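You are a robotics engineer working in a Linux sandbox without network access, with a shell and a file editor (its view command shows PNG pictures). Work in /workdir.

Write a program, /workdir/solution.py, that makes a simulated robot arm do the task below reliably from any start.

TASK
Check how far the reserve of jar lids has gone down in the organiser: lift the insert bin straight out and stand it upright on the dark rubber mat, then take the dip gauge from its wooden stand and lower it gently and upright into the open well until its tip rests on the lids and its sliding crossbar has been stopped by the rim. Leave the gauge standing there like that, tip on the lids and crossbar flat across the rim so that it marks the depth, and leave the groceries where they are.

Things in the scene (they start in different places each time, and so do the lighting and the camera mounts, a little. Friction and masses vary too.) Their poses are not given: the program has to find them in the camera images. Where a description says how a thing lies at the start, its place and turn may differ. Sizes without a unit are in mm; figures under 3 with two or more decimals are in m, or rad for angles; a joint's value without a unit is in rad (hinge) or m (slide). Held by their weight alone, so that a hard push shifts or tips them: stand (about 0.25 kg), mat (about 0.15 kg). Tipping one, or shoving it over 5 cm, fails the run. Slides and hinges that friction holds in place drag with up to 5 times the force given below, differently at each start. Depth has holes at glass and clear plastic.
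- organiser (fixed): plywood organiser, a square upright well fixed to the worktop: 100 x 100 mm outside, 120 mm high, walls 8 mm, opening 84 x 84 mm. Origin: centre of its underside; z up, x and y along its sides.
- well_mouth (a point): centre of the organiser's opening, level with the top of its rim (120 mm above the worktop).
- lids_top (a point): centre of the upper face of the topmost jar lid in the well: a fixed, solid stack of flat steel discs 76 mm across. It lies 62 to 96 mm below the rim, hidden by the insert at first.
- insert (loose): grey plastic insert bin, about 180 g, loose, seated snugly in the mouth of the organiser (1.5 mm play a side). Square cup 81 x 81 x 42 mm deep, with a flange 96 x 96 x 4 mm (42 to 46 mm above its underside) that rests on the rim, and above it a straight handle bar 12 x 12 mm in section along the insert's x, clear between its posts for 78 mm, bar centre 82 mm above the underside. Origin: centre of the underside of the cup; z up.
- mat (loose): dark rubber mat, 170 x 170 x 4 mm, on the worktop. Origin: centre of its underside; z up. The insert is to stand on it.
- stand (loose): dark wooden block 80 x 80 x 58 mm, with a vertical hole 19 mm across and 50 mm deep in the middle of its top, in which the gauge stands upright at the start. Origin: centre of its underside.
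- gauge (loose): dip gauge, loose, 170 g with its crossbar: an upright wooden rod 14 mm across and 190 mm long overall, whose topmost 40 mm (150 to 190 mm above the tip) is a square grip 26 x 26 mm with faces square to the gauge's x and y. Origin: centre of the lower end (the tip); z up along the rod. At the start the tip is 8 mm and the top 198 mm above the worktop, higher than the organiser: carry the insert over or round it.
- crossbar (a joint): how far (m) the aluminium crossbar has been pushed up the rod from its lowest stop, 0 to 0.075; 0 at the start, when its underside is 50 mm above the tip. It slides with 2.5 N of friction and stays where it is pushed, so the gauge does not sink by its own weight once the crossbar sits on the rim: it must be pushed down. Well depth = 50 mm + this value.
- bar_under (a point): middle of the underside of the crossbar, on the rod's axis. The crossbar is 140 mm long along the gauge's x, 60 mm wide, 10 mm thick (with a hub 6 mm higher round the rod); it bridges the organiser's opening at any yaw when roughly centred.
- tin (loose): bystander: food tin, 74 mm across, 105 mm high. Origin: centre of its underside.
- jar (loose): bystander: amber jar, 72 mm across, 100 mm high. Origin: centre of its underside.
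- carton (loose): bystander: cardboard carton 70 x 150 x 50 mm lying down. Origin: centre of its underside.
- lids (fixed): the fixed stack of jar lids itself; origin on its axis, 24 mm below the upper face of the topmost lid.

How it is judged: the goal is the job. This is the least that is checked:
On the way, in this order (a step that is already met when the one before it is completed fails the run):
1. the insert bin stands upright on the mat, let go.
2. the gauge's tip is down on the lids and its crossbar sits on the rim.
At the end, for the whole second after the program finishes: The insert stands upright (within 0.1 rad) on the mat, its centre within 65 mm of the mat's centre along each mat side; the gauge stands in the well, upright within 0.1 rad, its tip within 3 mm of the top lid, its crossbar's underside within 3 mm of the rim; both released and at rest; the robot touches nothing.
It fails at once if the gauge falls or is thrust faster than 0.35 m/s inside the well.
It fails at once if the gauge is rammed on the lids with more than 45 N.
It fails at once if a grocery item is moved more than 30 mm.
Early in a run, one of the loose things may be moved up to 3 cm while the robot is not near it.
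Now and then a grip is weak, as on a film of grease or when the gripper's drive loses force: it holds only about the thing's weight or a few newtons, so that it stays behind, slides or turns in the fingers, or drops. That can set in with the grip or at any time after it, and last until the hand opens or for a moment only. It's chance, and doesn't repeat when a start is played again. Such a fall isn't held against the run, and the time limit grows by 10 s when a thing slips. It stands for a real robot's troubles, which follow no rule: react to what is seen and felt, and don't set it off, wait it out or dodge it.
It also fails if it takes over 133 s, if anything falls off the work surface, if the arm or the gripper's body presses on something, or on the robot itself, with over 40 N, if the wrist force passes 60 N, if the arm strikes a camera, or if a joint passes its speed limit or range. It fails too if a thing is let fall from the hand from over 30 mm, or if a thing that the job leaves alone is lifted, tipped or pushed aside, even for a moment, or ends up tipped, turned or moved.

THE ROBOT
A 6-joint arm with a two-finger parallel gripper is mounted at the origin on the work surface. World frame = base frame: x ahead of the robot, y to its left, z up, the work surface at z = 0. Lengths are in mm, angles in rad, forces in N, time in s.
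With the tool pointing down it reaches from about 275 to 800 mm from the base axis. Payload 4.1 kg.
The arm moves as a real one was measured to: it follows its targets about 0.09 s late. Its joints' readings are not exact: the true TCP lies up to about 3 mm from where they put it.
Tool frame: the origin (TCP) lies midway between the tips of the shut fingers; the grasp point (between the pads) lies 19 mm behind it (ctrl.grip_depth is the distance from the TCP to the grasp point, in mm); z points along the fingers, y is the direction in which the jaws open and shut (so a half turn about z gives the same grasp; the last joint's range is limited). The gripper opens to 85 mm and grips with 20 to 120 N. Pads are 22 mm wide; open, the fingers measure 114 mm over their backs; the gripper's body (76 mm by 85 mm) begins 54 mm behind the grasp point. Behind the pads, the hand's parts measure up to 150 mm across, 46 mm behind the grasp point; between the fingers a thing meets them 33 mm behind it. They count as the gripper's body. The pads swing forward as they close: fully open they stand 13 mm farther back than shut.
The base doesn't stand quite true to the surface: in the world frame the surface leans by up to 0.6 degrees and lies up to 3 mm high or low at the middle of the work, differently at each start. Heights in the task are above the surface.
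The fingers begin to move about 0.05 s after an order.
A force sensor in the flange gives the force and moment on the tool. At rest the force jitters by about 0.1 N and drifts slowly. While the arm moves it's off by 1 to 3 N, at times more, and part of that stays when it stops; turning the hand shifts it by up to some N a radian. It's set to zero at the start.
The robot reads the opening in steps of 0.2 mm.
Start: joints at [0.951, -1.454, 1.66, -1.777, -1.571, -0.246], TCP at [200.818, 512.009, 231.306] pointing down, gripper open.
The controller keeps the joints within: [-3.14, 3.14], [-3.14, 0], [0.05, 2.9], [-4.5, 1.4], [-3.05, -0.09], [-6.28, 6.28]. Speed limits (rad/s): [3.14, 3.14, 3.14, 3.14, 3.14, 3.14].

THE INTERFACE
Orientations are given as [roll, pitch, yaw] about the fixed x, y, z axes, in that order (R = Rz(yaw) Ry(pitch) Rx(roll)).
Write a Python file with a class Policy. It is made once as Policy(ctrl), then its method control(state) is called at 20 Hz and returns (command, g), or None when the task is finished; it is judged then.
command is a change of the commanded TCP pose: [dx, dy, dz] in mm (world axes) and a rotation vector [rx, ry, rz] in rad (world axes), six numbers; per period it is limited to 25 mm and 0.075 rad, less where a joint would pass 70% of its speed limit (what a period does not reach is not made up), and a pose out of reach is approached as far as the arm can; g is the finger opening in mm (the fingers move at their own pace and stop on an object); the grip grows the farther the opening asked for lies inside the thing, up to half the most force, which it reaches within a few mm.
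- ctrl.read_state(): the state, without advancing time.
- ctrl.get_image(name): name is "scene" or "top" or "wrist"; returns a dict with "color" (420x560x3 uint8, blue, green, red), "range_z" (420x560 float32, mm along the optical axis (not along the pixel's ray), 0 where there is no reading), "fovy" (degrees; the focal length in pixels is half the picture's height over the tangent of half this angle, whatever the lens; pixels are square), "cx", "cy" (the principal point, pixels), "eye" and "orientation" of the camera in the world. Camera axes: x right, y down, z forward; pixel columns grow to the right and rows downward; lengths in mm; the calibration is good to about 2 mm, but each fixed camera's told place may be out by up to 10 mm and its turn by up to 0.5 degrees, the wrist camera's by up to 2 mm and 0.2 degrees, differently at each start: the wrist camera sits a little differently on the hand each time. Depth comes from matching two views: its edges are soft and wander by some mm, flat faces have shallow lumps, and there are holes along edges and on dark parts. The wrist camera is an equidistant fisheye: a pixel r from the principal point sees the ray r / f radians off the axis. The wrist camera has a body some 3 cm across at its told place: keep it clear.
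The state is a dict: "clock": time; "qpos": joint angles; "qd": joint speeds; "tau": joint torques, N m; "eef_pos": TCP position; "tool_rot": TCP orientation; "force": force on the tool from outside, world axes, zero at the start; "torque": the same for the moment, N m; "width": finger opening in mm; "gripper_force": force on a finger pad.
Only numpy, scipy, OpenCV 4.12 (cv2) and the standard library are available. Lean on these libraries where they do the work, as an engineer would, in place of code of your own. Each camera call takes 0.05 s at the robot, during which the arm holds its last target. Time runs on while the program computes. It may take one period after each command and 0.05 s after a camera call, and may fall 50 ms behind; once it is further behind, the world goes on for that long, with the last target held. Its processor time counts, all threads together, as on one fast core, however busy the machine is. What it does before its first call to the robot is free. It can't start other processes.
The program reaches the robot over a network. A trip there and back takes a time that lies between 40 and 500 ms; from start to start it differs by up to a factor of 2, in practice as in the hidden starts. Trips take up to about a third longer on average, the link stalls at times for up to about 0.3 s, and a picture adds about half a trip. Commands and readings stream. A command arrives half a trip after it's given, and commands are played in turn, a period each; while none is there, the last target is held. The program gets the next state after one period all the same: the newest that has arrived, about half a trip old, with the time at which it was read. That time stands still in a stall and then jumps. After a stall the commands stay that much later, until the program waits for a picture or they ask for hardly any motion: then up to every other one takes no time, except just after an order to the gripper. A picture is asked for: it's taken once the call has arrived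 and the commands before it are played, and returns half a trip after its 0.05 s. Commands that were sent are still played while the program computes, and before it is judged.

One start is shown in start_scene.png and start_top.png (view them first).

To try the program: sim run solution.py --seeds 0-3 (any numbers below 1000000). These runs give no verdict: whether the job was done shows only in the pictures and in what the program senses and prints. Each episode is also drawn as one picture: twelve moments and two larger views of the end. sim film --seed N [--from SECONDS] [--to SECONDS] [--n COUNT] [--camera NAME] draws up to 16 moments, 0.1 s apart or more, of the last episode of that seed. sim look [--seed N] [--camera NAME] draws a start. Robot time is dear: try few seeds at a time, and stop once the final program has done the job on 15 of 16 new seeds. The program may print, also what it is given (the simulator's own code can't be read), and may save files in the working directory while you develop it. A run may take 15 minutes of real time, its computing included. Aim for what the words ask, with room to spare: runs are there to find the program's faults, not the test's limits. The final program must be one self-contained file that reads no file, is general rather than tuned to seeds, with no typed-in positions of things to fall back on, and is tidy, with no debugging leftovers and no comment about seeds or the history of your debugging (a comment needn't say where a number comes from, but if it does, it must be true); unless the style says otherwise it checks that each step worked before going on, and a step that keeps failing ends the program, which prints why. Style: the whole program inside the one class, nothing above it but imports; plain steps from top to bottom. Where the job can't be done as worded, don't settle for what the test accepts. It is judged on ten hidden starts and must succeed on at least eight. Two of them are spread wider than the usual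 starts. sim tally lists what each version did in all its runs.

View /workdir/start_scene.png

View /workdir/start_top.png

```bash
cd /workdir; ls -la; sim --help; sim run --help; sim look --help; sim film --help; nproc; python3 -c "import sys,scipy,numpy,cv2;print(sys.version,scipy.__version__,numpy.__version__)"
```

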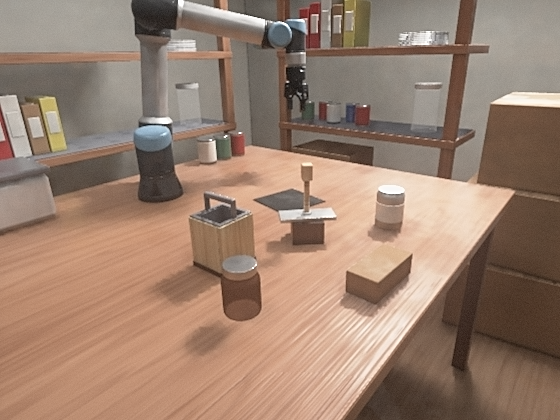

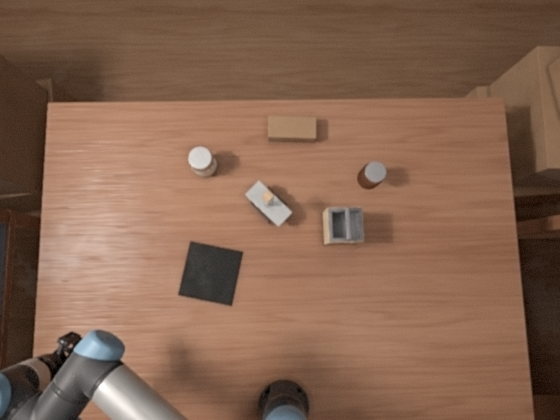

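```text
total 632
drwxr-xr-x  3 agent agent   4096 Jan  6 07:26 .
drwxr-xr-x 23 root  root    4096 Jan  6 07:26 ..
drwxr-xr-x  2 agent agent   4096 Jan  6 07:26 pics
-rw-r--r--  1 agent agent 350520 Jan  1  1970 start_scene.png
-rw-r--r--  1 agent agent 279673 Jan  1  1970 start_top.png
usage: sim [-h] {run,look,film,tally} ...

positional arguments:
  {run,look,film,tally}

options:
  -h, --help            show this help message and exit
usage: sim run [-h] [--seeds SEEDS] [--film] program

positional arguments:
  program

options:
  -h, --help     show this help message and exit
  --seeds SEEDS
  --film
usage: sim look [-h] [--seed SEED] [--camera CAMERA]

options:
  -h, --help       show this help message and exit
  --seed SEED
  --camera CAMERA
usage: sim film [-h] [--seed SEED] [--from START] [--to STOP] [--n N]
                [--camera CAMERA]

options:
  -h, --help       show this help message and exit
  --seed SEED
  --from START
  --to STOP
  --n N
  --camera CAMERA
4
3.13.15 (main, Aug  5 2026, 12:25:43) [GCC 15.3.0] 1.16.1 2.3.5
```

```bash
cd /workdir; for s in 1 2 3 4 5 6; do sim look --seed $s --camera top; done; sim look --seed 1 --camera wrist; ls pics
```

```text
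picture: /workdir/pics/look_1.png
picture: /workdir/pics/look_2.png
picture: /workdir/pics/look_3.png
picture: /workdir/pics/look_4.png
picture: /workdir/pics/look_5.png
picture: /workdir/pics/look_6.png
picture: /workdir/pics/look_7.png
look_1.png
look_2.png
look_3.png
look_4.png
look_5.png
look_6.png
look_7.png
```

```bash
cd /workdir; python3 -c "
import cv2,numpy as np
I=[cv2.imread(f'pics/look_{i}.png') for i in range(1,8)]
print([i.shape for i in I])
cv2.imwrite('m.png',np.vstack([np.hstack(I[0:3]),np.hstack(I[3:6])]))"
```

View /workdir/m.png

View /workdir/pics/look_7.png

```text
[(420, 560, 3), (420, 560, 3), (420, 560, 3), (420, 560, 3), (420, 560, 3), (420, 560, 3), (420, 560, 3)]
```

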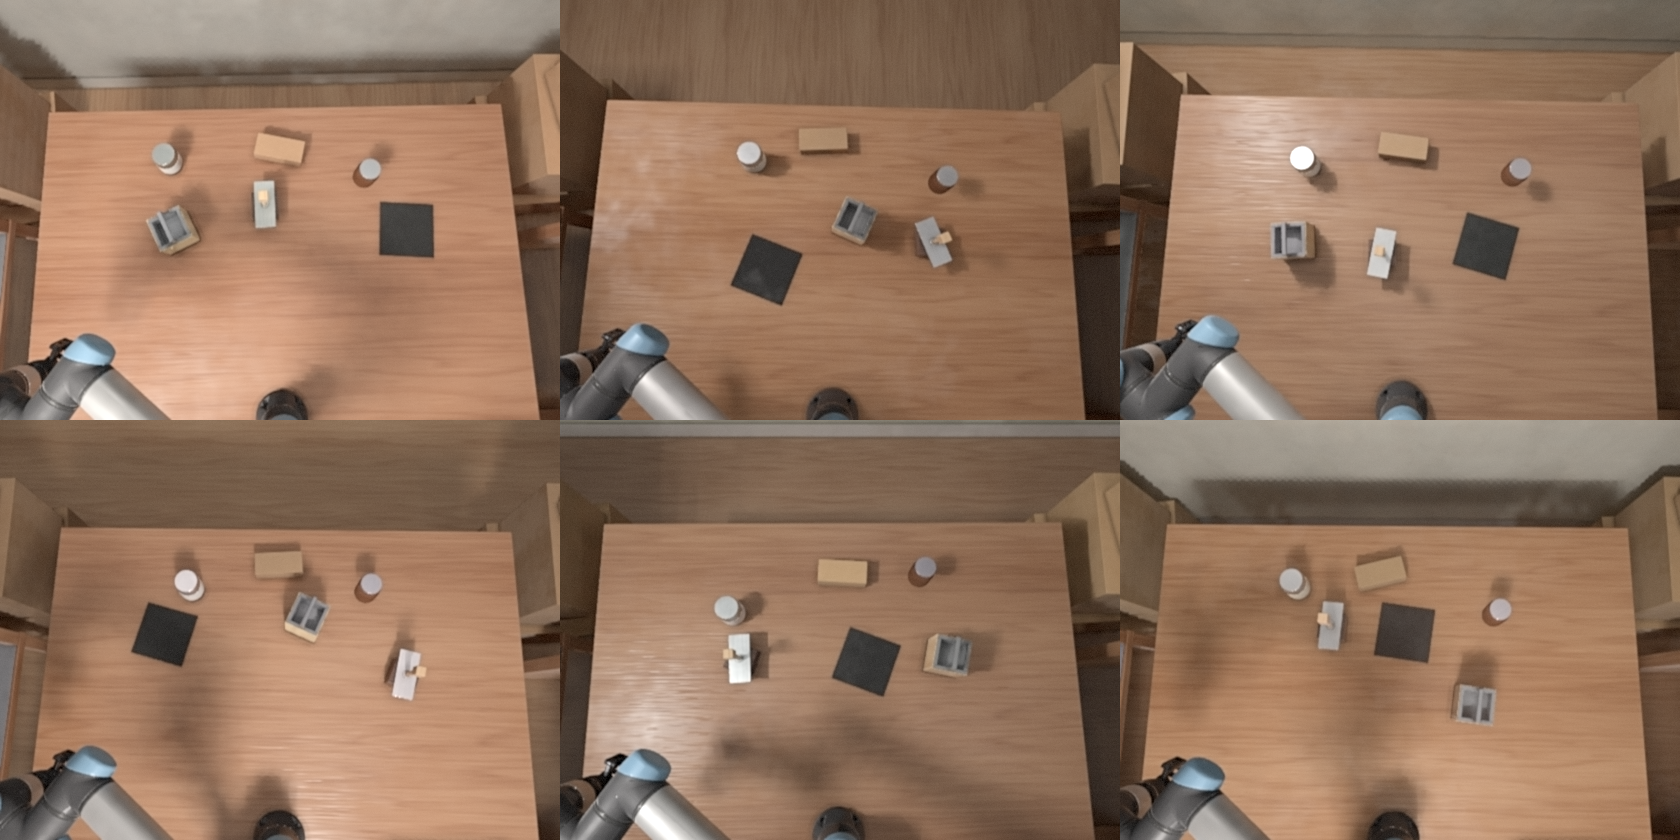

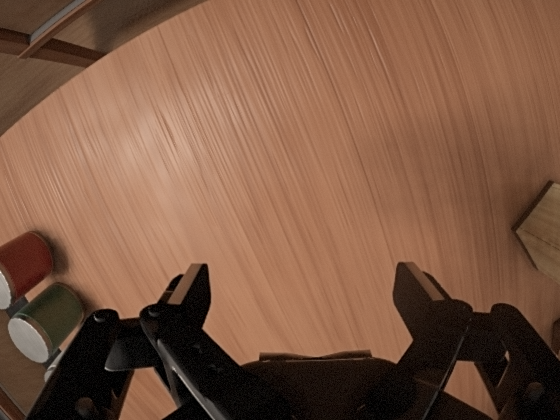

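```bash
cd /workdir; mkdir -p d; cat > probe.py <<'E'
import numpy as np, pickle, time
class Policy:
    def __init__(s, ctrl):
        s.c=ctrl
    def control(s, st):
        print(st, s.c.grip_depth, [a for a in dir(s.c) if a[0]!='_'])
        D={'st':st}
        for n in ['top','scene','wrist']:
            D[n]=s.c.get_image(n); print(n,{k:v for k,v in D[n].items() if k not in('color','range_z')}, s.c.read_state()['clock'])
        pickle.dump(D,open('/workdir/d/p_%d.pkl'%(time.time_ns()//1000%10**10),'wb'))
        return None
E
sim run probe.py --seeds 1-4; ls d
```

```text
seed 1: ran (2.96 s)
  peaks (forces smoothed over 0.04 s; joint_speed as a share of its limit): {'wrist_N': 0.02, 'joint_speed': 0.0}
  printed:
    {'clock': 0.0, 'qpos': array([ 0.950904, -1.453488,  1.660008, -1.777308, -1.5708  , -0.246096]), 'qd': array([-0.00056047,  0.00033735, -0.0018711 , -0.00029727,  0.00093784,
            0.00124961]), 'tau': array([-2.66380531e-01, -2.77238531e+01, -2.26927287e+01, -2.52544582e+00,
           -8.79192527e-03,  4.85992385e-03]), 'eef_pos': array([200.81574486, 512.01038699, 231.29665703]), 'tool_rot': array([3.14159112e+00, 8.97078027e-06, 1.19700000e+00]), 'force': array([0., 0., 0.]), 'torque': array([0.01274822, 0.00849832, 0.00480367]), 'gripper_force': 0.0, 'width': 85.34} 18.700000000000003 ['MotionError', 'get_image', 'grip_depth', 'read_state']
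    top {'fovy': 55.37793770561081, 'cx': 278.6365452142376, 'cy': 211.96148661549336, 'eye': array([ 393.50715718,    6.37779611, 1243.42164747]), 'orientation': array([-2.98096068,  0.00603728, -1.59062104])} 0.3917
    scene {'fovy': 57.44543536631376, 'cx': 284.1199086104337, 'cy': 206.9769122081887, 'eye': array([1110.65764903, -710.39104797,  420.92246031]), 'orientation': array([-1.9293059 , -0.00296291,  0.63954287])} 0.9
    wrist {'fovy': 65.70646984690485, 'cx': 284.40067062207186, 'cy': 209.8183440140154, 'eye': array([217.67238113, 580.9715018 , 373.51607192]), 'orientation': array([ 2.86215496e+00,  9.32687553e-04, -3.74226879e-01])} 1.425
seed 2: ran (3.56 s)
  peaks (forces smoothed over 0.04 s; joint_speed as a share of its limit): {'wrist_N': 0.02, 'joint_speed': 0.0}
  printed:
    {'clock': 0.0, 'qpos': array([ 0.950928, -1.453488,  1.66002 , -1.777296, -1.570812, -0.246072]), 'qd': array([-0.00028282, -0.00041353,  0.00089086,  0.00083655,  0.00097008,
           -0.00146608]), 'tau': array([ 3.45107046e-02, -2.81928395e+01, -2.26255062e+01, -2.50694497e+00,
           -7.78945043e-03, -3.74570174e-03]), 'eef_pos': array([200.80175477, 512.00717448, 231.28965316]), 'tool_rot': array([3.14158533e+00, 3.51709395e-05, 1.19700000e+00]), 'force': array([0., 0., 0.]), 'torque': array([-0.0001957 ,  0.00185204,  0.00139661]), 'gripper_force': 0.0, 'width': 85.34} 18.700000000000003 ['MotionError', 'get_image', 'grip_depth', 'read_state']
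    top {'fovy': 55.37793770561081, 'cx': 278.6365452142376, 'cy': 211.96148661549336, 'eye': array([ 395.94848251,   12.05720831, 1250.94318582]), 'orientation': array([-2.97402826, -0.01942261, -1.55705029])} 0.5
    scene {'fovy': 57.44543536631376, 'cx': 284.1199086104337, 'cy': 206.9769122081887, 'eye': array([1119.87496434, -684.09643369,  444.6731007 ]), 'orientation': array([-1.96554117,  0.01607446,  0.66333896])} 1.25
    wrist {'fovy': 65.70646984690485, 'cx': 284.40067062207186, 'cy': 209.8183440140154, 'eye': array([217.67063439, 580.97233863, 373.51508124]), 'orientation': array([ 2.86215473e+00,  9.32750390e-04, -3.74226797e-01])} 2.0167
seed 3: ran (3.38 s)
  peaks (forces smoothed over 0.04 s; joint_speed as a share of its limit): {'wrist_N': 0.02, 'joint_speed': 0.0}
  printed:
    {'clock': 0.0, 'qpos': array([ 0.950904, -1.453488,  1.659996, -1.777296, -1.570776, -0.246096]), 'qd': array([-0.00088178,  0.00096097,  0.00062976,  0.00031289,  0.00029838,
           -0.00088341]), 'tau': array([ 3.04693970e-01, -2.82560905e+01, -2.26169779e+01, -2.49854214e+00,
            9.21636550e-03, -7.32424658e-04]), 'eef_pos': array([200.81096446, 512.01498402, 231.30126113]), 'tool_rot': array([-3.14157091e+00,  3.12391349e-06,  1.19700000e+00]), 'force': array([0., 0., 0.]), 'torque': array([-0.01003597,  0.00157191,  0.00765067]), 'gripper_force': 0.0, 'width': 85.34} 18.700000000000003 ['MotionError', 'get_image', 'grip_depth', 'read_state']
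    top {'fovy': 55.37793770561081, 'cx': 278.6365452142376, 'cy': 211.96148661549336, 'eye': array([3.98309810e+02, 5.92215199e-01, 1.24774501e+03]), 'orientation': array([-2.99755935,  0.00748173, -1.54735793])} 0.5
    scene {'fovy': 57.44543536631376, 'cx': 284.1199086104337, 'cy': 206.9769122081887, 'eye': array([1116.71646665, -696.83088655,  451.63781974]), 'orientation': array([-1.97879406, -0.00406645,  0.66166467])} 1.175
    wrist {'fovy': 65.70646984690485, 'cx': 284.40067062207186, 'cy': 209.8183440140154, 'eye': array([217.672443  , 580.97171752, 373.51615153]), 'orientation': array([ 2.86215479e+00,  9.32819262e-04, -3.74226998e-01])} 1.7833
seed 4: ran (3.25 s)
  peaks (forces smoothed over 0.04 s; joint_speed as a share of its limit): {'wrist_N': 0.02, 'joint_speed': 0.0}
  printed:
    {'clock': 0.0, 'qpos': array([ 0.950904, -1.453488,  1.660008, -1.777284, -1.570788, -0.246096]), 'qd': array([ 1.18332478e-05,  6.08820224e-04, -3.45819592e-04, -7.01135746e-04,
           -7.42013334e-04,  2.43698961e-04]), 'tau': array([-1.86776042e-01, -2.77495284e+01, -2.26946923e+01, -2.52376226e+00,
           -1.43659665e-02, -2.81280888e-03]), 'eef_pos': array([200.80926251, 512.00695217, 231.29425717]), 'tool_rot': array([-3.14157670e+00,  2.93242485e-05,  1.19700000e+00]), 'force': array([0., 0., 0.]), 'torque': array([ 0.0017803 , -0.00332976,  0.01558163]), 'gripper_force': 0.0, 'width': 85.34} 18.700000000000003 ['MotionError', 'get_image', 'grip_depth', 'read_state']
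    top {'fovy': 55.37793770561081, 'cx': 278.6365452142376, 'cy': 211.96148661549336, 'eye': array([ 392.41120271,   -5.78888733, 1247.73799923]), 'orientation': array([-2.97684609,  0.01259003, -1.56166814])} 0.4083
    scene {'fovy': 57.44543536631376, 'cx': 284.1199086104337, 'cy': 206.9769122081887, 'eye': array([1121.00747155, -670.86040223,  454.68944267]), 'orientation': array([-1.94624246,  0.01888094,  0.67434899])} 1.1667
    wrist {'fovy': 65.70646984690485, 'cx': 284.40067062207186, 'cy': 209.8183440140154, 'eye': array([217.67250063, 580.97124834, 373.51602735]), 'orientation': array([ 2.86215478e+00,  9.32829155e-04, -3.74226632e-01])} 1.7833
4 run
p_485124217.pkl
p_485206680.pkl
p_485689094.pkl
p_485851125.pkl
```

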